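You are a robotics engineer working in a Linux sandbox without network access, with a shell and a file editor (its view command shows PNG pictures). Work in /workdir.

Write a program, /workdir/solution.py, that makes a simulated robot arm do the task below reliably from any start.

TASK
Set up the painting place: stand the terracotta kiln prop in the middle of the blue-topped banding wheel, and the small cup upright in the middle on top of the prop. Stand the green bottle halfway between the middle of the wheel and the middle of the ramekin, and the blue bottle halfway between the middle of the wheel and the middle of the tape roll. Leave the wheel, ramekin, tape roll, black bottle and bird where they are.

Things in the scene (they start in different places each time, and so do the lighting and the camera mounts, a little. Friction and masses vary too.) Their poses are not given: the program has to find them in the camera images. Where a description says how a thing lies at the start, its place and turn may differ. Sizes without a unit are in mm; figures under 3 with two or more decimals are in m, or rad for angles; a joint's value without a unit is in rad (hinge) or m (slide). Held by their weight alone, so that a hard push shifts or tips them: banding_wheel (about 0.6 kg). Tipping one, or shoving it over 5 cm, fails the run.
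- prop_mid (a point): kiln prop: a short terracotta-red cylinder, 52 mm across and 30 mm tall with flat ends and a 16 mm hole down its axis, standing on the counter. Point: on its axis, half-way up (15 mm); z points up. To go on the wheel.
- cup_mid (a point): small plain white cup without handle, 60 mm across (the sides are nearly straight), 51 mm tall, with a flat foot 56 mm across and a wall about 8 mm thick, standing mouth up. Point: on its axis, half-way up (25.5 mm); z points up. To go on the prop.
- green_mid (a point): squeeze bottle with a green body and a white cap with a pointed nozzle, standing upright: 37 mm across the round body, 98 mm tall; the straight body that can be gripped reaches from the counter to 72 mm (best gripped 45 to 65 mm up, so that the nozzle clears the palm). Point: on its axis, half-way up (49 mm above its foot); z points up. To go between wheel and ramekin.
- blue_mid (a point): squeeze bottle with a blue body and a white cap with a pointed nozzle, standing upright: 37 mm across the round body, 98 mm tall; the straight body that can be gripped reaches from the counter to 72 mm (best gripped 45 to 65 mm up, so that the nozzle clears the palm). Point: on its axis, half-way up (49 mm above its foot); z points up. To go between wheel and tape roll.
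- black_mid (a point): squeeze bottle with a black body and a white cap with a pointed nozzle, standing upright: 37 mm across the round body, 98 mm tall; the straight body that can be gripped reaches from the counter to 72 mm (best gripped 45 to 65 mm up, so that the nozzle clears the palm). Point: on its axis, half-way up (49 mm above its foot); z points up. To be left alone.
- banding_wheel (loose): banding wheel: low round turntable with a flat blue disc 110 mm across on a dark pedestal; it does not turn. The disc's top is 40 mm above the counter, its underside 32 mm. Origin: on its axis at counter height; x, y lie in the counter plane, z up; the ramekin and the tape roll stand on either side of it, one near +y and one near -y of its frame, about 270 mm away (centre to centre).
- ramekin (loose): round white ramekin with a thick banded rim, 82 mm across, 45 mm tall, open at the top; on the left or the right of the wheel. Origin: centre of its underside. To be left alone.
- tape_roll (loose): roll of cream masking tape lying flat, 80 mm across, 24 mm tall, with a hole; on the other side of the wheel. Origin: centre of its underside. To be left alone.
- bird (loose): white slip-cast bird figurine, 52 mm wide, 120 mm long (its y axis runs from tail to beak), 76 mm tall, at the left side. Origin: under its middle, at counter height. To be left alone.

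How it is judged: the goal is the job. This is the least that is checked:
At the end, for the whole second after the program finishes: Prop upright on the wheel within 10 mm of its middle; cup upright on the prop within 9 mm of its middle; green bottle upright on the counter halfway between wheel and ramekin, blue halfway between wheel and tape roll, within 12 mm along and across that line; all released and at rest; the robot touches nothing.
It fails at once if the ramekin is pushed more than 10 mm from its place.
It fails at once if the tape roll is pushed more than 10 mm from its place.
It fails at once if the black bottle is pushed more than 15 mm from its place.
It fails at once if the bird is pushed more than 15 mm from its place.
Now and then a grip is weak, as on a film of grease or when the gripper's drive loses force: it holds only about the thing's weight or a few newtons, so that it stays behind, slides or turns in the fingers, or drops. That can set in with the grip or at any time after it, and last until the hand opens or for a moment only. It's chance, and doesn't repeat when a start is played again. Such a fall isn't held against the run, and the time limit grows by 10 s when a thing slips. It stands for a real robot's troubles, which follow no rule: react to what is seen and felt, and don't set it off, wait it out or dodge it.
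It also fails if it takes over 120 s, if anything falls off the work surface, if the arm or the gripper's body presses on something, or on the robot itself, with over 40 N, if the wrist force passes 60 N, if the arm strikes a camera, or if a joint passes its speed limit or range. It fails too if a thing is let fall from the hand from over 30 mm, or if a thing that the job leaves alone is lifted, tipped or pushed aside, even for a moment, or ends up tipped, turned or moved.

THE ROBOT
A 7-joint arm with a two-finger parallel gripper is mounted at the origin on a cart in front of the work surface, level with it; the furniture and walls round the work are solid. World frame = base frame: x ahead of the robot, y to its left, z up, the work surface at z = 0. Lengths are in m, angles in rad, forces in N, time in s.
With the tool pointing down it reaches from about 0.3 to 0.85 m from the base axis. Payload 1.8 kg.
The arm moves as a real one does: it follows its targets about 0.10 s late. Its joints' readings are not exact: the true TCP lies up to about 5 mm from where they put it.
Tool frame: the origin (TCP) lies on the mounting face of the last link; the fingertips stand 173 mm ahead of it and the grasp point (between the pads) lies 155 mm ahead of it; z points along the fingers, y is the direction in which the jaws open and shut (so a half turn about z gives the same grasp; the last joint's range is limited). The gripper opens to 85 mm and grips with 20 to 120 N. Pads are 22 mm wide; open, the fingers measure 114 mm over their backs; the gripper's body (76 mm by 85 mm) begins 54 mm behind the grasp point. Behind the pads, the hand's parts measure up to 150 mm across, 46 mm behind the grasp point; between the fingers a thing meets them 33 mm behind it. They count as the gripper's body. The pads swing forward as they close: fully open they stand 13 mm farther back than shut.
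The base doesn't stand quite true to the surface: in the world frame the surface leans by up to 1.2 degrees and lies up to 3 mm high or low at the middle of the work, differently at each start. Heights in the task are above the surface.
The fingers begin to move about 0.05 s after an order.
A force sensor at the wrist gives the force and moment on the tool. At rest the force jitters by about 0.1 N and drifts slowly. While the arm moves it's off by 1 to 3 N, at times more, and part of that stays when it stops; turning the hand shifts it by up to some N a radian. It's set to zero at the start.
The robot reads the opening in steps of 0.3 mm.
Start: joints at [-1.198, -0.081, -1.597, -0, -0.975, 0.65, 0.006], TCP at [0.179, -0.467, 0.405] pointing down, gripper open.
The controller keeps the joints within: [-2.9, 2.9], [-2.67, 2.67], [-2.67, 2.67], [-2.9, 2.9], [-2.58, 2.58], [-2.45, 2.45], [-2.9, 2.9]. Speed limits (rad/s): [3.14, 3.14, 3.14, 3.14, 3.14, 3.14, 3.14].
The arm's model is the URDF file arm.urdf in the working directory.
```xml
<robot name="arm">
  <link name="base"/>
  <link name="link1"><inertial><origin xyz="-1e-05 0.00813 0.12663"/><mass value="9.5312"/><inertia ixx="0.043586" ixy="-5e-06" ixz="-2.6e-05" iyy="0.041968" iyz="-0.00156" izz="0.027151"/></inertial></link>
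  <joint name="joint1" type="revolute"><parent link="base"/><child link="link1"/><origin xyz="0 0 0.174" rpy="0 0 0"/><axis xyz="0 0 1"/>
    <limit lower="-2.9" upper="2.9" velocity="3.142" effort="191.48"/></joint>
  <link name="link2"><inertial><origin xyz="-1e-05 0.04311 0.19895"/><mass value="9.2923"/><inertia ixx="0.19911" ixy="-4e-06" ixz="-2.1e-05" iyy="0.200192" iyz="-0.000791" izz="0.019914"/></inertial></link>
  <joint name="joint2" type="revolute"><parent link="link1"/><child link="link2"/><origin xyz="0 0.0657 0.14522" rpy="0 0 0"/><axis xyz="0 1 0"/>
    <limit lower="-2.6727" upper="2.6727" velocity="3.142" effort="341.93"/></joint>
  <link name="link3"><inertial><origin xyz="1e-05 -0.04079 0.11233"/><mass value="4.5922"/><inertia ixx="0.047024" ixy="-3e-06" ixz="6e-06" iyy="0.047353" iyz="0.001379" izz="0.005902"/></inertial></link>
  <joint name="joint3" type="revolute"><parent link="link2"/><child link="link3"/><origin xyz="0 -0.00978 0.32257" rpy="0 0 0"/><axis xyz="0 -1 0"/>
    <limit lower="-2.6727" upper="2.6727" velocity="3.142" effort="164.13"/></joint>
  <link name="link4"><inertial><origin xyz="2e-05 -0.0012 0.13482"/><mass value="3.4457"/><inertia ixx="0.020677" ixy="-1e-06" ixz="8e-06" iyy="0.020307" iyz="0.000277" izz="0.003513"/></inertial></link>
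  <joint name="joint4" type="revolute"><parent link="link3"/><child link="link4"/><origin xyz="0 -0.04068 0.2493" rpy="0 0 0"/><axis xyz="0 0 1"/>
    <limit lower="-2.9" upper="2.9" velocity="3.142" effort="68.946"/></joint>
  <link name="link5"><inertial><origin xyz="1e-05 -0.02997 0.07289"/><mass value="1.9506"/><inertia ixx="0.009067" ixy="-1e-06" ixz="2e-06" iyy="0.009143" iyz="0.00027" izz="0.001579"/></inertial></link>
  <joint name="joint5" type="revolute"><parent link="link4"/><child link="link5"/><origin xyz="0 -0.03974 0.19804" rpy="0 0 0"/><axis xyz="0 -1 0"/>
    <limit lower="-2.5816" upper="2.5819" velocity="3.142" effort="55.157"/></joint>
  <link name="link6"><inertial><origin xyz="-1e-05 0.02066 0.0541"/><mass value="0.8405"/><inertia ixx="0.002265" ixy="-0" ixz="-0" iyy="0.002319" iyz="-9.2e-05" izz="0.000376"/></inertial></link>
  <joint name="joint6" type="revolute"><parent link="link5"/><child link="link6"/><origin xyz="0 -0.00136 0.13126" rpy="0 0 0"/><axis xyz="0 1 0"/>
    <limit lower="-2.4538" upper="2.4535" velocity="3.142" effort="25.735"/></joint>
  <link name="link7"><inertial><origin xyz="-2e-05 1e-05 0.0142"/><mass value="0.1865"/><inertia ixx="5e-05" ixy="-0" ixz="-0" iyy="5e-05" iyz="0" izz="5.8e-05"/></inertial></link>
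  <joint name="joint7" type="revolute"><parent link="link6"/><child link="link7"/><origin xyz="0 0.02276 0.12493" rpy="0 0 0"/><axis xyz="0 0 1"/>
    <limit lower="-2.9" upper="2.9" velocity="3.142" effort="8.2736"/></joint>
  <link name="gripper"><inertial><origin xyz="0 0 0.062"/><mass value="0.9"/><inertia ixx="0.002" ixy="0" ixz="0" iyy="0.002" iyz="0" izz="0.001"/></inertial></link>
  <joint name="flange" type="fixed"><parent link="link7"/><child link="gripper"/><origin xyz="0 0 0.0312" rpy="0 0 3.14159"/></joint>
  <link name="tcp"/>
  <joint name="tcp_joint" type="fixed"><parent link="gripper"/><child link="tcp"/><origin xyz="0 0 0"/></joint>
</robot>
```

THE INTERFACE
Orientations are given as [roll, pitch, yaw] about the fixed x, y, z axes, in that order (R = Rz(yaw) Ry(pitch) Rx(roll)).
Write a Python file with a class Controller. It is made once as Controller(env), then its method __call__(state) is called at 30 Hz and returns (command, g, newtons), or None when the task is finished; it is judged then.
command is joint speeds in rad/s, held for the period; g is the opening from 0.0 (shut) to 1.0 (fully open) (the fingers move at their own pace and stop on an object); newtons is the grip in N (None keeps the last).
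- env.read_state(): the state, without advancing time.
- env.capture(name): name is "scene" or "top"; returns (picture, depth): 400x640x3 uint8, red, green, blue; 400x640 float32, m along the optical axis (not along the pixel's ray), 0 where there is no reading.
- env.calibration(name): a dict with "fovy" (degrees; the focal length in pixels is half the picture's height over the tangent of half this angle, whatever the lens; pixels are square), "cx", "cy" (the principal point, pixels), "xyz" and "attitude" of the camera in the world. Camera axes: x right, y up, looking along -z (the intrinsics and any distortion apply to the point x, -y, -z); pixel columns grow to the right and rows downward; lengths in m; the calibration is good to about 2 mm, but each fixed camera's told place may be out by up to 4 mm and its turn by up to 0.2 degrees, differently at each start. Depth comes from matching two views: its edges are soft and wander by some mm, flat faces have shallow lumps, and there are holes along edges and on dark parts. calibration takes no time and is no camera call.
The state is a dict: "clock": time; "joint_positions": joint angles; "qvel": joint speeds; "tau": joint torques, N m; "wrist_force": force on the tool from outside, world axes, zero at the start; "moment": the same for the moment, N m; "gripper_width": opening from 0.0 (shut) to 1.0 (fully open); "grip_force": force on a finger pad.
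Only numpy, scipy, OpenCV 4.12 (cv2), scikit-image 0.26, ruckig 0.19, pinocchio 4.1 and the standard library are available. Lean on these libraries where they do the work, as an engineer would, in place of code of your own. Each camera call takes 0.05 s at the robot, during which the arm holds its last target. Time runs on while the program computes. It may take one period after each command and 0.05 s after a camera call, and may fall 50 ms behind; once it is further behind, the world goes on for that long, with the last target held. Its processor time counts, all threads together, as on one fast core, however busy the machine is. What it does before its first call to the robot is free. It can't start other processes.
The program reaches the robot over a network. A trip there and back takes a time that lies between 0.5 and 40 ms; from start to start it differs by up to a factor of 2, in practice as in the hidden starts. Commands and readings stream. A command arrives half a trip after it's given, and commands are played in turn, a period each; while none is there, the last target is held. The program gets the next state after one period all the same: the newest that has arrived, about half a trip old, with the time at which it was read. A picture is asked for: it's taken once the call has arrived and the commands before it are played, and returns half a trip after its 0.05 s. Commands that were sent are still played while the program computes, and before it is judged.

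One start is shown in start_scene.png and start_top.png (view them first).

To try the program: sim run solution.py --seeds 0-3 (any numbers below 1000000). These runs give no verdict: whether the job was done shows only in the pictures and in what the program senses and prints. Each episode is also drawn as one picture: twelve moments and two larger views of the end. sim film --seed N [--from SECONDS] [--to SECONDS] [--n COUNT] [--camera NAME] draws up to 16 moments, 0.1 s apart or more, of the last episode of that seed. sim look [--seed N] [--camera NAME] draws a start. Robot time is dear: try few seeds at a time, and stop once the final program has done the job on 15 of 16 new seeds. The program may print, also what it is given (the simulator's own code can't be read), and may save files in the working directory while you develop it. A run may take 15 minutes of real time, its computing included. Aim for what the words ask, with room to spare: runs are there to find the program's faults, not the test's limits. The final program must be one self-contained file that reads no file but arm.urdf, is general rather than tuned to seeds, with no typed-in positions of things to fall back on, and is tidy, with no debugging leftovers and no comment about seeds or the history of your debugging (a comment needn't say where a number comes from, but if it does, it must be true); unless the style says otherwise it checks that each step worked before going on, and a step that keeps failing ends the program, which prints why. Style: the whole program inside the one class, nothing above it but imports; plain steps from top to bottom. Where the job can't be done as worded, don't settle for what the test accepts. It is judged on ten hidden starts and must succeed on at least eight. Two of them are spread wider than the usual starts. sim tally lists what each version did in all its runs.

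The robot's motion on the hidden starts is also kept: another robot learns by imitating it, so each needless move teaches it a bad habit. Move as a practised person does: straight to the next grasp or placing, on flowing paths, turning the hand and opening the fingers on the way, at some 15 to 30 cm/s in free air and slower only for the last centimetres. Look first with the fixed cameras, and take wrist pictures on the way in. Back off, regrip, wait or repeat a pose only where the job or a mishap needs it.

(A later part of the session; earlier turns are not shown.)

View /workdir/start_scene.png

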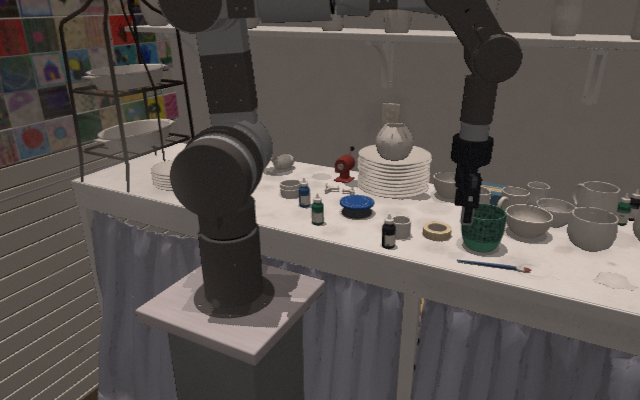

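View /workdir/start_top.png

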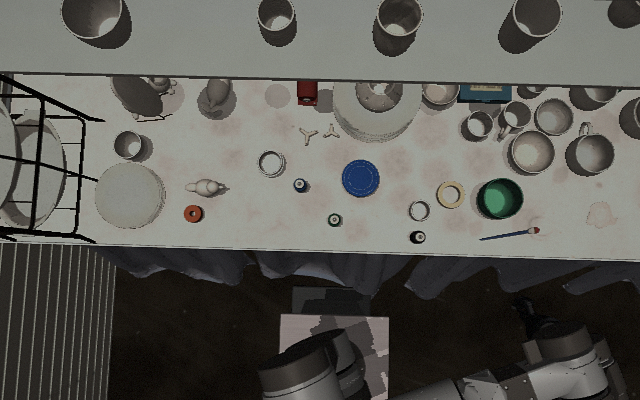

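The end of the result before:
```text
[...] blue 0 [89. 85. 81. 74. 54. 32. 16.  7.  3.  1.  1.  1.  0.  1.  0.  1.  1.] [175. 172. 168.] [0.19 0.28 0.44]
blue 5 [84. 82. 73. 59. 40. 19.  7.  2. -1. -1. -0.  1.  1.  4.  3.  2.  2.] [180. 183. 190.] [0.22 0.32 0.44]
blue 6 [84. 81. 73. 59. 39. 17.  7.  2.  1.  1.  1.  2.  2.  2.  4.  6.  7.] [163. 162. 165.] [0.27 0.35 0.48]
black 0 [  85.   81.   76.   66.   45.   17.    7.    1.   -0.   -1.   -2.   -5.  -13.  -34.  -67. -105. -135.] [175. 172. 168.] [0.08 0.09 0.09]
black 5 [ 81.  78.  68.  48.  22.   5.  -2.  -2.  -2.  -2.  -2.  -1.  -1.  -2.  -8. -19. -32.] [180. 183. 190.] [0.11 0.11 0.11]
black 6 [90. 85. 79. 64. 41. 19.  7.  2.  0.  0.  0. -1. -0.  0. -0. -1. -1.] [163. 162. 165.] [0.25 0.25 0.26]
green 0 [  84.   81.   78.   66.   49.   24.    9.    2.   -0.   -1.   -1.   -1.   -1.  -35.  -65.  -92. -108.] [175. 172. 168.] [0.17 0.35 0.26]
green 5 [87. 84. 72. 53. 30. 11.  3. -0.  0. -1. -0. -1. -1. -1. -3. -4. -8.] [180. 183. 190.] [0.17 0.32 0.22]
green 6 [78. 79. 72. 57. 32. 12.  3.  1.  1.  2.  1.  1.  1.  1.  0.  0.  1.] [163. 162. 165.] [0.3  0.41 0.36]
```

```bash
cd /workdir; cat > solution.py <<'E'
import itertools

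import cv2
import numpy as np
import pinocchio as pin
from scipy import ndimage
from scipy.interpolate import BPoly
from scipy.spatial.transform import Rotation, Slerp


class Controller:
    """Sets up the painting place: prop on the wheel, cup on the prop, a bottle on either side.

    Positions are in the counter's frame as the top camera sees it: z is the height above the
    counter. The hand's position is that of its grasp point. The job is the generator `job`,
    which yields one command per period.
    """

    DT = 1 / 30
    GRASP_POINT = 0.155
    STROKE = 0.085
    GRIP_FORCE = 40.0
    SPEED, ACCELERATION, TURN_RATE = 0.30, 0.9, 1.8
    TOUCH_SPEED = 0.025
    TRIES = 4

    # radius, height: outer size. grip: height at which it is held. tolerance: accepted miss.
    # relief: (radius, height) steps from the outside in. ring: (inner radius, outer radius, height)
    # of the coloured or bright ring seen from above. tint: RGB weights that are 1 or more on it.
    THINGS = {
        "wheel": dict(radius=0.055, height=0.040, relief=[(0.055, 0.040)],
                      ring=(0.0, 0.055, 0.040), tint=(0, -8, 8)),
        "prop": dict(radius=0.026, height=0.030, relief=[(0.026, 0.030), (0.008, 0.0)],
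                     ring=(0.008, 0.026, 0.030), tint=(7, -7, 0), grip=0.025, tolerance=0.007),
        "tape": dict(radius=0.040, height=0.024, relief=[(0.039, 0.024), (0.025, 0.0)],
                     ring=(0.026, 0.040, 0.024), tint=(14, 14, -28)),
        "green": dict(radius=0.0185, height=0.098, relief=[(0.0185, 0.076), (0.012, 0.086)],
                      ring=(0.004, 0.012, 0.086), tint=(-12, 24, -12), grip=0.057, tolerance=0.009),
        "blue": dict(radius=0.0185, height=0.098, relief=[(0.0185, 0.076), (0.012, 0.086)],
                     ring=(0.004, 0.012, 0.086), tint=(0, -14, 14), grip=0.057, tolerance=0.009),
        "ramekin": dict(radius=0.041, height=0.045, relief=[(0.038, 0.045), (0.031, 0.006)],
                        ring=(0.035, 0.040, 0.045), tint=None),
        "cup": dict(radius=0.030, height=0.051, relief=[(0.028, 0.051), (0.022, 0.006)],
                    ring=(0.025, 0.030, 0.051), tint=None, grip=0.031, tolerance=0.007),
    }
    BOTTLES = ("green", "blue")
    MOVABLE = ("prop", "cup", "green", "blue")

    class Stop(Exception):
        """The job can't go on; the message says why."""

    def __init__(self, env):
        self.env = env
        self.model = pin.buildModelFromUrdf("arm.urdf")
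        self.data = self.model.createData()
        self.tcp = self.model.getFrameId("tcp")
        self.state = env.read_state()
        self.q = np.array(self.state["joint_positions"], float)
        self.posture = self.q.copy()
        self.opening = self.STROKE
        self.steps = self.job()

    def __call__(self, state):
        self.state = state
        try:
            return next(self.steps, None)
        except self.Stop as reason:
            print(f"stopped: {reason}")
            return None

    # ---------------------------------------------------------------- the job

    def job(self):
        self.survey()
        for name in self.best_order():
            yield from self.pick(name)
            yield from self.place(name, self.goal(name))
        yield from self.withdraw()
        self.look()
        for name in self.MOVABLE:
            g = self.goal(name)
            r = self.find(name, g, 0.03)
            print(name, r, None if r is None else ((r - g) * 1000).round(1))

    def goal(self, name):
        """Where the thing's foot belongs."""
        wheel = self.at["wheel"]
        if name == "prop":
            return wheel + [0, 0, self.THINGS["wheel"]["height"]]
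        if name == "cup":
            return self.goal("prop") + [0, 0, self.THINGS["prop"]["height"]]
        return (wheel + self.at["ramekin" if name == "green" else "tape"]) / 2

    def best_order(self):
        best = (np.inf, None)
        for order in itertools.permutations(self.MOVABLE):
            if order.index("cup") < order.index("prop"):
                continue
            at, here, cost = dict(self.at), self.position, 0.0
            for name in order:
                goal = self.goal(name)
                cost += np.linalg.norm(at[name][:2] - here[:2])
                for other in self.MOVABLE:
                    gap = np.linalg.norm(at[other][:2] - goal[:2]) - self.THINGS[other]["radius"] - self.THINGS[name]["radius"]
                    if other != name and name in self.BOTTLES and gap < 0.03:
                        cost += 10 + (0.03 - gap) * 1000
                at[name] = here = goal
            best = min(best, (cost, order))
        print(best)
        return best[1]

    def pick(self, name):
        thing = self.THINGS[name]
        grasp = self.at[name] + [0, 0, thing["grip"]]
        opening = min(self.STROKE, 2 * thing["radius"] + 0.032)
        turn = self.best_turn(grasp, opening, name)
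        path = self.route(grasp, turn, opening)
        yield from self.follow(path, turn, opening=opening)
        self.tag = "settle"
        yield from self.wait(0.2)
        self.tag = "close"
        while self.opening > 0 and self.state["grip_force"] < 10:
            self.opening = max(0, self.opening - 0.06 * self.DT)
            yield self.command()
        self.opening = 0
        yield from self.wait(0.15)
        self.tag = "move"

    def place(self, name, goal):
        thing = self.THINGS[name]
        end = goal + [0, 0, thing["grip"]]
        opening = min(self.STROKE, 2 * thing["radius"] + 0.024)
        turn = self.best_turn(end, opening, name)
        path = self.route(end - [0, 0, 0.012], turn, 2 * thing["radius"], held=name)
        base = None
        for command in self.follow(path, turn, slow=0.020):
            yield command
            if self.remaining < 0.05:
                self.tag = "down"
                if base is None:
                    base = self.state["wrist_force"][2]
                if self.state["wrist_force"][2] - base > 4:
                    break
        self.tag = "open"
        self.at[name] = goal
        self.opening = opening
        yield from self.wait(0.4)
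        self.tag = "move"

    def withdraw(self):
        end = np.r_[self.position[:2] * 0.33 / np.linalg.norm(self.position[:2]), 0.2]
        yield from self.follow(self.route(end, self.rotation, self.opening), self.rotation)
        yield from self.wait(0.1)

    # ---------------------------------------------------------------- seeing

    def survey(self):
        """Finds the counter, the things on it and the clutter round them."""
        lens = self.env.calibration("top")
        shots = [self.env.capture("top") for _ in range(2)]
        rows, columns = shots[0][1].shape
        focal = rows / 2 / np.tan(np.radians(lens["fovy"]) / 2)
        self.intrinsics = np.array([[focal, 0, lens["cx"]], [0, focal, lens["cy"]], [0, 0, 1]])
        axes = Rotation.from_euler("xyz", lens["attitude"]).as_matrix() * [1, -1, -1]
        pixels = np.dstack([*np.meshgrid(np.arange(columns), np.arange(rows)), np.ones((rows, columns))])
        rays = pixels @ (axes @ np.linalg.inv(self.intrinsics)).T

        points = (lens["xyz"] + rays * shots[0][1][..., None])[::3, ::3].reshape(-1, 3)
        points = points[self.in_reach(points[:, 0], points[:, 1]) & (abs(points[:, 2]) < 0.03)]
        design, plane = np.c_[points[:, :2], np.ones(len(points))], np.zeros(3)
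        for band in (0.03, 0.012, 0.008, 0.006):
            flat = abs(design @ plane - points[:, 2]) < band
            plane = np.linalg.lstsq(design[flat], points[flat, 2], rcond=None)[0]
        self.lean = Rotation.from_rotvec([plane[1], -plane[0], 0]).as_matrix()
        self.eye = self.lean.T @ (lens["xyz"] - np.array([0, 0, plane[2]]))
        self.axes = self.lean.T @ axes
        self.rays = (rays @ self.lean).astype(np.float32)
        # The camera's own height is less sure than the counter's, so trust only part of the level it reads.
        level = plane @ design[flat].mean(0)
        self.origin = np.array([0, 0, plane[2] - level + np.clip(0.3 * level, -0.002, 0.002)])

        self.look(shots)
        self.at = {}
        for name in self.THINGS:
            foot = self.find(name)
            if foot is None:
                raise self.Stop(f"can't find the {name}")
            self.at[name] = foot
        self.map_clutter()
        self.position, self.rotation = self.hand_pose(self.q)

    @staticmethod
    def in_reach(x, y):
        return (x > 0.3) & (np.hypot(x, y) < 0.85)

    def look(self, shots=None):
        """Takes a top picture and keeps its heights and its colours relative to the counter's."""
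        shots = shots or [self.env.capture("top")]
        depth = sum(shot[1] for shot in shots)
        count = sum((shot[1] > 0).astype(np.float32) for shot in shots)
        nearby = cv2.blur(depth, (5, 5)) / np.maximum(cv2.blur(count, (5, 5)), 1e-6)
        self.depth = np.where(count > 0, depth / np.maximum(count, 1), nearby)
        self.heights = np.float32(self.eye[2]) + self.rays[..., 2] * self.depth
        picture = sum(shot[0].astype(np.float32) for shot in shots)
        self.colours = picture / np.median(picture[::4, ::4][abs(self.heights[::4, ::4]) < 0.005], axis=0)

    def plan_view(self, image, corner, shape, cell, height):
        """Resamples a top picture on a level grid: rows run along x, columns along y."""
        grid = np.c_[[0, cell, 0], [cell, 0, 0], np.r_[corner[:2], height] - self.eye]
        return cv2.warpPerspective(image, self.intrinsics @ self.axes.T @ grid, shape[::-1],
                                   flags=cv2.INTER_LINEAR | cv2.WARP_INVERSE_MAP)

    @staticmethod
    def radii(reach, cell):
        """Each cell's distance from the middle of a square template."""
        offsets = np.arange(-round(reach / cell), round(reach / cell) + 1) * cell
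        return np.hypot(*np.meshgrid(offsets, offsets))

    def tint(self, name, colours):
        """How surely, from 0 to 1, each pixel has the thing's colour."""
        return np.clip(colours @ np.float32(self.THINGS[name]["tint"]) / (colours @ np.ones(3, np.float32) + 0.3), 0, 1)

    def find(self, name, near=None, within=None):
        """The foot of the upright thing, on the counter or close to a given place; None if unseen."""
        thing, cell = self.THINGS[name], 0.003
        inner, outer, ring_height = thing["ring"]
        r = self.radii(thing["radius"] + 0.009, cell)
        pad = len(r) // 2
        if near is None:
            base, corner, shape = 0.0, np.array([0.3, -0.7]), (170, 467)
        else:
            base, corner, shape = near[2], near[:2] - within, (round(2 * within / cell) + 1,) * 2
        view = (corner - pad * cell, (shape[0] + 2 * pad, shape[1] + 2 * pad), cell, base + ring_height)

        # Coarse: the relief, softened as the depth picture is, and the colour.
        ground = min(base, self.THINGS["wheel"]["height"])
        relief = np.full(r.shape, ground, np.float32)
        for radius, height in thing["relief"]:
            relief[r <= radius] = base + height
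        relief = ndimage.gaussian_filter(relief, 0.005 / cell)
        disc = np.float32(r <= pad * cell)
        heights = np.clip(self.plan_view(self.heights, *view), 0, 0.2)
        squares = cv2.matchTemplate(heights, relief, cv2.TM_SQDIFF, mask=disc)
        misfit = np.sqrt(np.maximum(squares, 0) / disc.sum()) / (0.005 + 0.15 * thing["height"])
        if thing["tint"]:
            band = np.float32((r > outer) & (r <= thing["radius"]) if name in self.BOTTLES else (r > inner) & (r < outer))
            tinted = self.tint(name, self.plan_view(self.colours, *view))
            misfit += np.maximum(0, 1.2 - 2 * cv2.matchTemplate(tinted, band / band.sum(), cv2.TM_CCORR))
        x, y = corner[:, None, None] + np.indices(shape) * cell
        misfit[~self.in_reach(x, y)] = np.inf
        for other, foot in self.at.items():
            if other != name and base == 0 and (near is None or other not in self.MOVABLE):
                misfit[np.hypot(x - foot[0], y - foot[1]) < self.THINGS[other]["radius"]] = np.inf
        best = np.unravel_index(misfit.argmin(), shape)
        self.misfit = misfit; self.best = best
        if misfit[best] > 1:
            return None
        centre = np.array([x[best], y[best]])

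        # Fine: the ring's edges in the colour picture.
        cell, search = 0.0005, 16
        r = self.radii(outer + 0.004, cell)
        pad = len(r) // 2 + search
        colours = self.plan_view(self.colours, centre - pad * cell, (2 * pad + 1,) * 2, cell, base + ring_height)
        bright = name in self.BOTTLES or not thing["tint"]
        tone = colours @ np.ones(3, np.float32) if bright else self.tint(name, colours)
        ring = np.float32((r >= inner) & (r <= outer))
        around = np.float32((r >= inner - 0.004) & (r <= outer + 0.004)) - ring
        match = cv2.matchTemplate(tone, ring / ring.sum() - around / around.sum(), cv2.TM_CCORR)
        shift = np.array(np.unravel_index(match.argmax(), match.shape)) - search
        self.shift = shift * cell
        return np.r_[centre + shift * cell, base]

    def map_clutter(self):
        """Keeps all that stands on the counter besides the known things, as columns (x, y, radius, height)."""
        cell = 0.008
        smooth = cv2.medianBlur(self.heights, 3)
        raised = (smooth > 0.012) & (smooth < 0.35)
        points = self.eye + self.rays[raised] * self.depth[raised, None]
        points[:, 2] = smooth[raised]
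        keep = self.in_reach(points[:, 0], points[:, 1])
        for name, foot in self.at.items():
            keep &= np.linalg.norm(points[:, :2] - foot[:2], axis=1) > self.THINGS[name]["radius"] + 0.014
        points = points[keep]
        points = points[np.argsort(-points[:, 2])]
        cells = np.round(points[:, :2] / cell).astype(int)
        _, tallest = np.unique(cells[:, 0] * 10000 + cells[:, 1], return_index=True)
        points = points[tallest]
        self.clutter = np.c_[points[:, :2], np.full(len(points), 0.002), points[:, 2] + 0.012]

    # ---------------------------------------------------------------- planning

    def obstacles(self, without=None):
        columns = [[*foot[:2], self.THINGS[name]["radius"], foot[2] + self.THINGS[name]["height"]]
                   for name, foot in self.at.items() if name != without]
        return np.vstack([self.clutter, columns])

    def hand_parts(self, opening, held=None):
        """The hand as upright pucks (x, y, z, radius, half height) about the grasp point, in tool axes."""
        half = opening / 2
        side = [(0, half + 0.006, 0.005, 0.011, 0.012), (0, half + 0.010, -0.022, 0.014, 0.014),
                (0, min(half + 0.020, 0.057), -0.050, 0.019, 0.016), (0, 0.022, -0.052, 0.020, 0.019)]
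        parts = side + [(x, -y, z, r, h) for x, y, z, r, h in side]
        parts += [(0, 0, -0.094, 0.048, 0.040), (0, 0, -0.17, 0.060, 0.040)]
        if held:
            thing = self.THINGS[held]
            parts.append((0, 0, thing["grip"] / 2, thing["radius"], thing["grip"] / 2))
        return np.array(parts)

    @staticmethod
    def gaps(positions, rotations, parts, columns):
        """Level and upward gaps between the hand and the columns, indexed by pose, part and column."""
        low, high = positions[:, :2].min(0) - 0.16, positions[:, :2].max(0) + 0.16
        columns = columns[((columns[:, :2] > low) & (columns[:, :2] < high)).all(1)].astype(np.float32)
        centres = np.float32(positions[:, None] + parts[:, :3] @ rotations.transpose(0, 2, 1))[..., None]
        parts = np.float32(parts)
        level = np.hypot(centres[:, :, 0] - columns[:, 0], centres[:, :, 1] - columns[:, 1])
        return level - columns[:, 2] - parts[:, 3:4], centres[:, :, 2] - parts[:, 4:5] - columns[:, 3]

    def best_turn(self, position, opening, name):
        """The downward hand pose at a place that has room for the fingers and needs little turning."""
        swing = np.arctan2(position[1], position[0]) - np.arctan2(self.position[1], self.position[0])
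        turns = np.radians(np.arange(-100, 101, 10))
        yaw = np.arctan2(self.rotation[1, 0], self.rotation[0, 0])
        rotations = Rotation.from_euler("xz", np.c_[np.full(len(turns), np.pi), yaw + turns]).as_matrix()
        level, upward = self.gaps(np.tile(position, (len(turns), 1)), rotations,
                                  self.hand_parts(opening), self.obstacles(name))
        room = np.maximum(level, upward * 2).min((1, 2), initial=0.025)
        wrist = abs(self.q[6] + swing - turns)
        cost = -room + 0.003 * abs(turns) + 0.05 * np.maximum(0, wrist - 2.2)
        print(name, "room", room[cost.argmin()].round(3), "turn", turns[cost.argmin()].round(2))
        return rotations[cost.argmin()]

    def turning(self, rotation, shares):
        """The hand's rotations on the way to `rotation`, which it has well before the end."""
        eased = np.clip(shares / 0.9, 0, 1)
        return Slerp([0, 1], Rotation.from_matrix([self.rotation, rotation]))(eased**2 * (3 - 2 * eased)).as_matrix()

    def route(self, end, rotation, opening, held=None):
        """The cheapest arch from here to `end` that clears everything: rows of (x, y, z, share of the way)."""
        start = self.position
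        parts, columns = self.hand_parts(max(opening, self.opening), held), self.obstacles(held)
        along = end[:2] - start[:2]
        across = np.array([-along[1], along[0]]) / max(np.linalg.norm(along), 1e-6)
        t = np.linspace(0, 1, 121)
        weights = BPoly(np.eye(6)[:, None], [0, 1])(t)
        shares = weights @ [0, 0, 0.2, 0.8, 1, 1]
        checked = slice(None, None, 5)
        rotations = self.turning(rotation, shares[checked])
        rises = np.array(list(itertools.product([0.03, 0.05, 0.075, 0.10, 0.13, 0.17, 0.22], repeat=2)))
        best = (np.inf, None)
        for bow in (0, -0.06, 0.06, -0.12, 0.12):
            xy = start[:2] + np.outer(shares, along) + np.outer(weights @ [0, 0, bow, bow, 0, 0], across)
            level, upward = self.gaps(np.c_[xy[checked], np.zeros(len(rotations))], rotations, parts, columns)
            # The margin grows with the distance from either end, where the hand must come close.
            inside = np.minimum(np.linalg.norm(xy[checked] - start[:2], axis=1), np.linalg.norm(xy[checked] - end[:2], axis=1))
            margin = np.clip(inside * 0.6, 0.0, 0.02)
            floor = np.where(level < margin[:, None, None] + 0.002, -upward, -1).max((1, 2), initial=-1) + np.minimum(margin + 0.006, 0.02)
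            floor[[0, -1]] = -1
            # Leave and arrive straight up and down: the empty fingers have a thing between them.
            lift = [start[2] + 0.008, end[2] + 0.03] if held else [max(start[2], floor[1:3].max() - 0.015), max(end[2], floor[-3:-1].max() - 0.015)]
            first = lift[0] + rises[:, 0] * (start[2] < 0.2)
            last = lift[1] + rises[:, 1] * (end[2] < 0.2)
            z = np.c_[np.full(len(rises), lift[0]), (lift[0] + 2 * first) / 3, first, last, (lift[1] + 2 * last) / 3, np.full(len(rises), lift[1])] @ weights.T
            length = np.hypot(np.linalg.norm(np.diff(xy, axis=0), axis=1), np.diff(z, axis=1)).sum(1)
            cost = length + 100 * np.maximum(floor - z[:, checked], 0)[:, margin > 0.002].max(1, initial=0)
            if held:
                cost += 0.5 * z.max(1) + 0.3 * (level[:, -1] < 0.01).any(1).mean()
            if cost.min() < best[0]:
                best = (cost.min(), np.c_[xy, z[cost.argmin()], shares])
            if not held and best[0] < 1.3 * length.min():
                break
        return np.vstack([np.r_[start, 0], best[1], np.r_[end, 1]])

    # ---------------------------------------------------------------- moving

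    def hand_pose(self, q):
        pin.framesForwardKinematics(self.model, self.data, np.asarray(q))
        frame = self.data.oMf[self.tcp]
        grasp = frame.translation + frame.rotation[:, 2] * self.GRASP_POINT
        return self.lean.T @ (grasp - self.origin), self.lean.T @ frame.rotation

    def solve(self, position, rotation, q):
        """Joint angles near q for a hand pose, with the spare freedom drifting to the start posture."""
        rotation = self.lean @ rotation
        flange = self.lean @ position + self.origin - rotation[:, 2] * self.GRASP_POINT
        for _ in range(3):
            jacobian = pin.computeFrameJacobian(self.model, self.data, q, self.tcp, pin.LOCAL_WORLD_ALIGNED)
            frame = pin.updateFramePlacement(self.model, self.data, self.tcp)
            error = np.r_[flange - frame.translation, pin.log3(rotation @ frame.rotation.T)]
            drift = 0.01 * (self.posture - q) * [0, 1, 1, 1, 1, 1, 0]
            q = q + drift + jacobian.T @ np.linalg.solve(jacobian @ jacobian.T + 1e-5 * np.eye(6), error - jacobian @ drift)
        return q

    def command(self, position=None, rotation=None):
        """One period's command: to the given hand pose, or holding still."""
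        speeds = np.zeros(7)
        if position is not None:
            self.position, self.rotation = position, rotation
            speeds = (self.solve(position, rotation, self.q) - self.q) / self.DT
            speeds /= max(1, abs(speeds).max() / 2.6)
            self.q = self.q + speeds * self.DT
        return speeds, self.opening / self.STROKE, self.GRIP_FORCE

    def wait(self, seconds):
        for _ in range(round(seconds / self.DT)):
            yield self.command()

    def follow(self, path, rotation, opening=None, slow=0.0):
        """Runs along a route as fast as its bends allow, and at touching speed for the last `slow` metres."""
        marks = np.r_[0, np.cumsum(np.linalg.norm(np.diff(path[:, :3], axis=0), axis=1) + 1e-9)]
        s, step = np.linspace(0, marks[-1], int(marks[-1] / 0.002) + 3, retstep=True)
        path = np.column_stack([np.interp(s, marks, column) for column in path.T])
        bend = np.linalg.norm(np.gradient(np.gradient(path[:, :3], step, axis=0), step, axis=0), axis=1)
        turns = Rotation.from_matrix(self.turning(rotation, path[:, 3]))
        twist = np.r_[0, (turns[1:] * turns[:-1].inv()).magnitude()] / step
        limit = np.minimum(np.sqrt(1.5 * self.ACCELERATION / (ndimage.uniform_filter1d(bend, 5) + 1e-6)),
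                           self.TURN_RATE / (twist + 1e-6)).clip(self.TOUCH_SPEED, self.SPEED)
        limit[s > s[-1] - slow] = self.TOUCH_SPEED
        limit[[0, -1]] = 0
        gain = 2 * self.ACCELERATION * s
        squared = np.minimum(np.minimum.accumulate(limit**2 - gain) + gain,
                             np.minimum.accumulate((limit**2 + gain)[::-1])[::-1] - gain)
        speed = np.sqrt(squared.clip(0))
        times = np.r_[0, np.cumsum(2 * step / (speed[1:] + speed[:-1]))]
        ticks = np.interp(np.arange(-self.DT, times[-1] + 3 * self.DT, self.DT), times, s)
        ticks = ndimage.uniform_filter1d(ticks, 5, mode="nearest")
        poses = np.column_stack([np.interp(ticks, s, column) for column in path.T])
        for tick, pose, turn in zip(ticks, poses, self.turning(rotation, poses[:, 3])):
            self.remaining = s[-1] - tick
            if opening is not None and pose[3] > 0.3:
                self.opening = opening
            yield self.command(pose[:3], turn)
E
cat > off.py <<'E'
import pickle,sys,time,glob,numpy as np,cv2
from solution import Controller
np.set_printoptions(linewidth=200,suppress=True,precision=4)
class Env:
    def __init__(s,d): s.d=d;s.i=0
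    def read_state(s): return s.d['state']
    def calibration(s,n): return s.d[n+'_cal']
    def capture(s,n): s.i+=1; return s.d[n][s.i%len(s.d[n])]
class C(Controller):
    def find(s,name,*a,**k):
        r=super().find(name,*a,**k);m=s.misfit.copy();b=s.best
        m[max(0,b[0]-10):b[0]+10,max(0,b[1]-10):b[1]+10]=9
        print('  %-8s'%name,r,'misfit %.2f next %.2f'%(s.misfit.min(),m.min()),s.shift*1000);return r
if __name__=='__main__':
  rows=[]
  for f in sys.argv[1:]:
    c=C(Env(pickle.load(open(f,'rb'))));t=time.process_time();c.survey();print(f,time.process_time()-t,len(c.clutter))
    t=[]
    for n,p in c.at.items():
        i,o,h=c.THINGS[n]['ring'];cell=.0005
        im=np.clip(c.plan_view(c.colours,p[:2]-120*cell,(241,241),cell,h)*190,0,255).astype('u1')
        for a in range(0,360,30):cv2.ellipse(im,(120,120),(round(o/cell),)*2,0,a,a+8,(255,0,255),1)
        t.append(im)
    rows.append(np.hstack(t))
  cv2.imwrite('a.png',np.vstack(rows[:8])[...,::-1])
E
python off.py data/s?.pkl
```

View /workdir/a.png

```text
  wheel    [ 0.561  -0.0165  0.    ] misfit 0.34 next 1.75 [0.  2.5]
  prop     [ 0.456  -0.1325  0.    ] misfit 0.44 next 2.06 [0.  3.5]
  tape     [0.616 0.25  0.   ] misfit 0.43 next 1.66 [ 1. -1.]
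  green    [ 0.3805 -0.2115  0.    ] misfit 0.49 next 1.25 [ 2.5 -3.5]
  blue     [0.417 0.286 0.   ] misfit 0.54 next 1.37 [0. 2.]
  ramekin  [ 0.5085 -0.2745  0.    ] misfit 0.38 next 0.77 [-1.5  2.5]
  cup      [0.461 0.106 0.   ] misfit 0.43 next 0.88 [2. 2.]
data/s0.pkl 0.376644196 1751
  wheel    [ 0.5835 -0.016   0.    ] misfit 0.39 next 1.76 [-1.5  0. ]
  prop     [0.3995 0.225  0.    ] misfit 0.41 next 2.06 [0.5 4. ]
  tape     [0.534 0.248 0.   ] misfit 0.37 next 1.70 [0. 3.]
  green    [ 0.4425 -0.345   0.    ] misfit 0.53 next 1.31 [ 1.5 -8. ]
  blue     [0.4615 0.1595 0.    ] misfit 0.48 next 1.42 [2.5 1.5]
  ramekin  [ 0.629  -0.2785  0.    ] misfit 0.48 next 0.74 [-1.   1.5]
  cup      [ 0.4365 -0.012   0.    ] misfit 0.46 next 0.87 [1.5 1. ]
data/s1.pkl 0.319263152 1779
  wheel    [0.594  0.0405 0.    ] misfit 0.38 next 1.80 [ 3.  -0.5]
  prop     [ 0.4815 -0.1325  0.    ] misfit 0.31 next 2.07 [1.5 0.5]
  tape     [0.639 0.307 0.   ] misfit 0.34 next 1.42 [-3.  2.]
  green    [ 0.51  -0.028  0.   ] misfit 0.36 next 1.30 [3. 0.]
  blue     [ 0.4375 -0.259   0.    ] misfit 0.45 next 1.51 [-0.5 -3. ]
  ramekin  [ 0.5465 -0.2195  0.    ] misfit 0.32 next 0.86 [0.5 3.5]
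  cup      [0.4185 0.364  0.    ] misfit 0.50 next 0.81 [1.5 5. ]
data/s2.pkl 0.3157564859999997 1790
  wheel    [0.573 0.001 0.   ] misfit 0.37 next 1.75 [0. 2.]
  prop     [ 0.5225 -0.176   0.    ] misfit 0.44 next 1.97 [0.5 2. ]
  tape     [0.561 0.269 0.   ] misfit 0.34 next 1.58 [0. 0.]
  green    [0.442 0.192 0.   ] misfit 0.38 next 1.30 [1. 1.]
  blue     [ 0.4265 -0.342   0.    ] misfit 0.47 next 1.60 [ 0.5 -5. ]
  ramekin  [ 0.581 -0.268  0.   ] misfit 0.39 next 0.80 [-4.  3.]
  cup      [0.4205 0.3355 0.    ] misfit 0.56 next 0.82 [-2.5  3.5]
data/s3.pkl 0.3927223470000003 1813
  wheel    [ 0.5275 -0.0185  0.    ] misfit 0.41 next 1.74 [2.5 0.5]
  prop     [ 0.494  -0.1285  0.    ] misfit 0.34 next 2.11 [-1.  -1.5]
  tape     [0.574 0.246 0.   ] misfit 0.52 next 1.39 [1. 1.]
  green    [ 0.3845 -0.289   0.    ] misfit 0.43 next 1.27 [ 3.5 -6. ]
  blue     [0.4855 0.377  0.    ] misfit 0.50 next 1.70 [2.5 3. ]
  ramekin  [ 0.482  -0.2805  0.    ] misfit 0.44 next 0.77 [ 2.  -0.5]
  cup      [ 0.4195 -0.0815  0.    ] misfit 0.47 next 0.82 [2.5 0.5]
data/s4.pkl 0.3575740060000001 1901
  wheel    [ 0.502 -0.001  0.   ] misfit 0.29 next 1.71 [1. 0.]
  prop     [0.5115 0.1155 0.    ] misfit 0.53 next 2.01 [1.5 2.5]
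  tape     [ 0.4755 -0.2685  0.    ] misfit 0.40 next 1.25 [-1.5 -3.5]
  green    [ 0.391 -0.181  0.   ] misfit 0.37 next 1.28 [ 1. -6.]
  blue     [0.4355 0.2745 0.    ] misfit 0.53 next 1.66 [3.5 2.5]
  ramekin  [0.52   0.2635 0.    ] misfit 0.38 next 0.85 [-2.  -2.5]
  cup      [ 0.508 -0.15   0.   ] misfit 0.40 next 0.82 [ 4. -5.]
data/s5.pkl 0.3575025380000003 1805
  wheel    [0.574  0.0745 0.    ] misfit 0.41 next 1.75 [1.  0.5]
  prop     [ 0.466 -0.265  0.   ] misfit 0.39 next 2.05 [1. 6.]
  tape     [ 0.5615 -0.198   0.    ] misfit 0.44 next 1.75 [ 0.5 -2. ]
  green    [ 0.453 -0.065  0.   ] misfit 0.43 next 1.34 [0. 2.]
  blue     [0.4975 0.371  0.    ] misfit 0.59 next 1.45 [2.5 6. ]
  ramekin  [0.587 0.342 0.   ] misfit 0.51 next 0.88 [2. 1.]
  cup      [ 0.4005 -0.151   0.    ] misfit 0.31 next 0.81 [1.5 0. ]
data/s6.pkl 0.3175432770000004 1799
  wheel    [0.5415 0.1475 0.    ] misfit 0.35 next 1.78 [ 1.5 -1.5]
  prop     [0.382  0.3865 0.    ] misfit 0.35 next 2.17 [-2.   0.5]
  tape     [0.57   0.4185 0.    ] misfit 0.36 next 1.55 [3.  2.5]
  green    [ 0.3835 -0.2165  0.    ] misfit 0.37 next 1.34 [-0.5 -2.5]
  blue     [ 0.4375 -0.04    0.    ] misfit 0.41 next 1.55 [-0.5  0. ]
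  ramekin  [ 0.512  -0.1185  0.    ] misfit 0.36 next 0.82 [-1.  -0.5]
  cup      [0.4635 0.0395 0.    ] misfit 0.44 next 0.80 [ 4.5 -1.5]
data/s7.pkl 0.3503511160000006 1804
```

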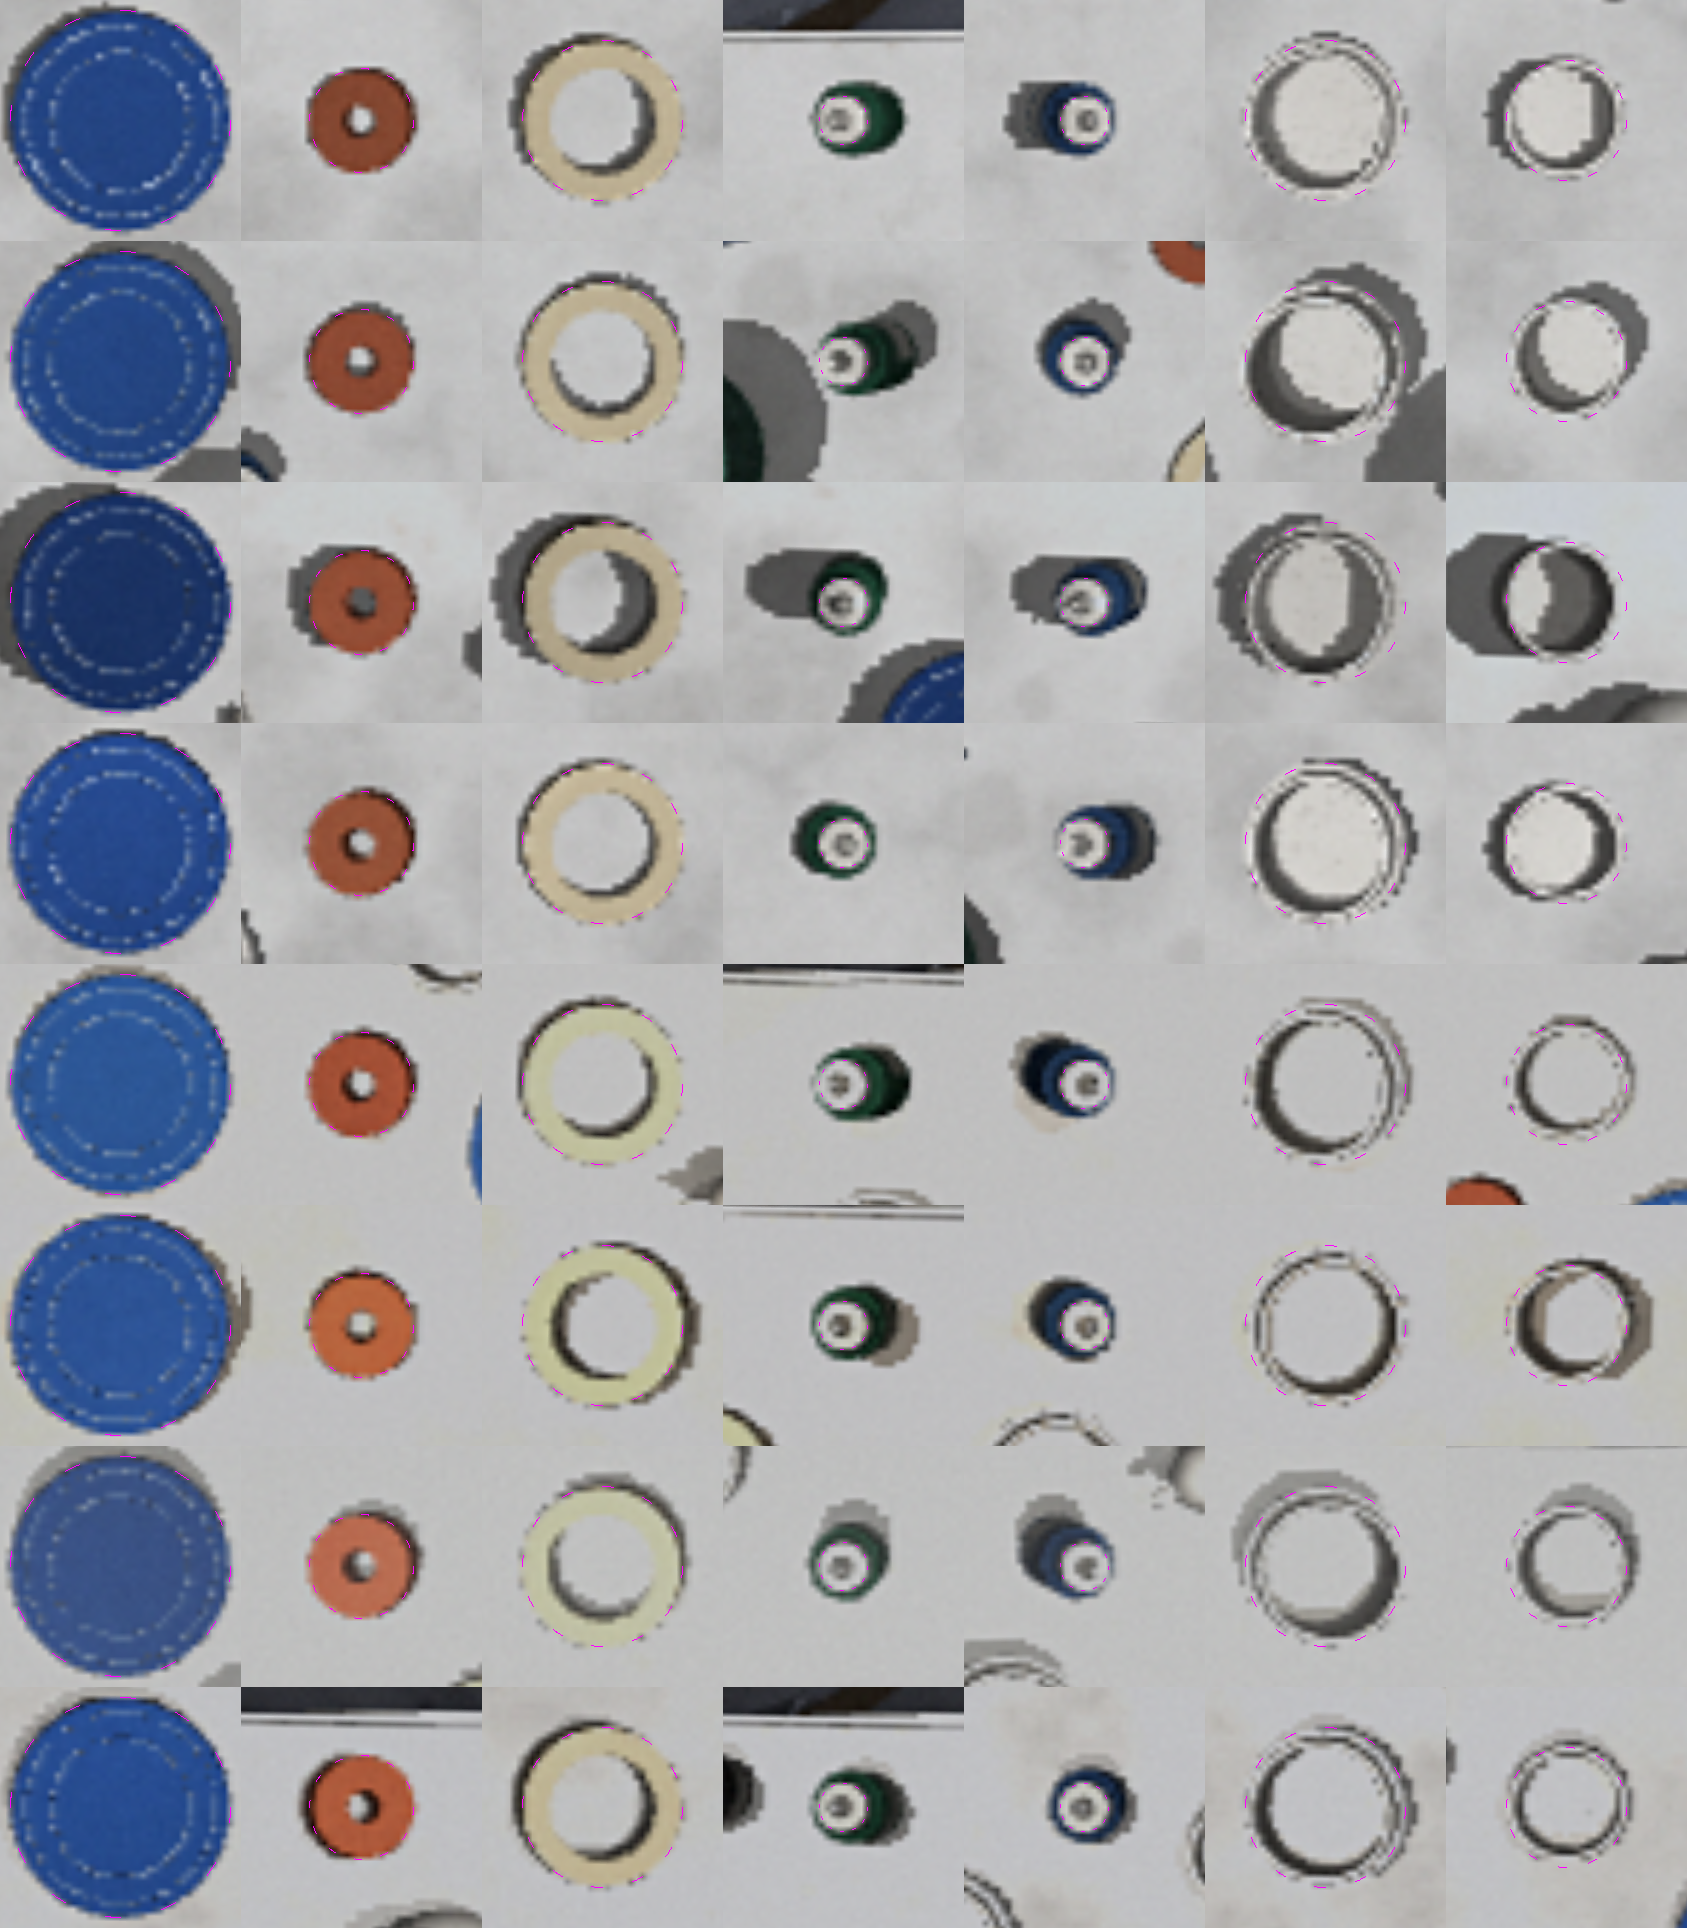

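```bash
cd /workdir; mkdir -p logs; cat > devtail.py <<'E'


import pickle, hashlib, time
_Base = Controller
class _Env:
    def __init__(s, env): s.e = env; s.shots = []
    def read_state(s): return s.e.read_state()
    def calibration(s, n): return s.e.calibration(n)
    def capture(s, n):
        r = s.e.capture(n); s.shots.append((s.e.read_state()['clock'], n, r)); return r
class Controller(_Base):
    def __init__(s, env):
        s.tag = ''; s.log = []
        super().__init__(_Env(env))
    def __call__(s, state):
        t = time.process_time()
        try: r = super().__call__(state)
        except Exception:
            import traceback; print(traceback.format_exc()); r = None
        fr = s.steps.gi_frame; g = s.steps; names = []
        while g is not None and hasattr(g, 'gi_code'): names.append(g.gi_code.co_name); g = g.gi_yieldfrom
        s.log.append(dict(state, q=s.q.copy(), pos=s.position.copy(), rot=s.rotation.copy(), opening=s.opening, tag=s.tag, where='/'.join(names[1:]), cpu=time.process_time() - t))
        if r is None:
            key = '%.4f' % s.env.calibration('top')['xyz'][0] + '_%.4f' % s.env.calibration('top')['xyz'][1]
            pickle.dump(dict(log=s.log, shots=s.env.shots, top_cal=s.env.calibration('top'), scene_cal=s.env.calibration('scene'), state=s.log[0],
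                             top=[x[2] for x in s.env.shots[:2]], lean=s.lean, origin=s.origin, at=s.at), open(f'logs/{key}.pkl', 'wb'))
            print('LOG', key)
        return r
E
cat > dev.sh <<'E'
#!/bin/bash
cat solution.py devtail.py > dev.py
sim run dev.py --seeds $1 > last.txt; cat last.txt
python - <<'P'
import re,os
for b in open('last.txt').read().split('seed ')[1:]:
    m=re.search(r'LOG (\S+)',b)
    if m: os.replace(f'logs/{m[1]}.pkl',f'logs/r{b.split(":")[0]}.pkl')
P
E
chmod +x dev.sh; time ./dev.sh 0-1
```

```text
seed 0: ran (22.38 s, 0.2 s of it while the program computed)
  peaks (forces smoothed over 0.04 s; joint_speed as a share of its limit): {'wrist_N': 8.19, 'joint_speed': 0.44}
  printed:
    (np.float64(0.8627937451471379), ('green', 'prop', 'blue', 'cup'))
    green room 0.025 turn 0.0
    green room 0.025 turn 0.35
    prop room 0.013 turn 0.0
    prop room 0.016 turn 0.0
    blue room 0.025 turn 1.57
    blue room 0.025 turn 0.0
    cup room 0.015 turn -0.17
    cup room 0.025 turn 0.0
    prop None None
    cup [ 0.563 -0.023  0.07 ] [ 1.5 -6.5  0. ]
    green [ 0.5405 -0.146   0.    ] [ 5.5 -0.5  0. ]
    blue [0.59125 0.11025 0.     ] [ 2.5 -6.5  0. ]
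    LOG 0.3619_0.0493
seed 1: ran (23.26 s, 0.17 s of it while the program computed)
  peaks (forces smoothed over 0.04 s; joint_speed as a share of its limit): {'wrist_N': 8.31, 'joint_speed': 0.28}
  printed:
    (np.float64(0.9728899923428824), ('green', 'blue', 'prop', 'cup'))
    green room 0.019 turn 0.0
    green room 0.007 turn 0.7
    blue room 0.025 turn 0.0
    blue room 0.025 turn 0.0
    prop room 0.025 turn 0.0
    prop room 0.016 turn 0.0
    cup room 0.025 turn 0.0
    cup room 0.025 turn 0.0
    prop None None
    cup [ 0.585 -0.012  0.07 ] [1.5 4.  0. ]
    green [ 0.61025 -0.14675  0.     ] [4.  0.5 0. ]
    blue [0.56125 0.119   0.     ] [2.5 3.  0. ]
    LOG 0.3894_0.0570
seed 0 drawn, picture: /workdir/pics/film_10_0.png
seed 1 drawn, picture: /workdir/pics/film_10_1.png
2 run

real	1m36.899s
user	0m0.095s
sys	0m0.037s
```

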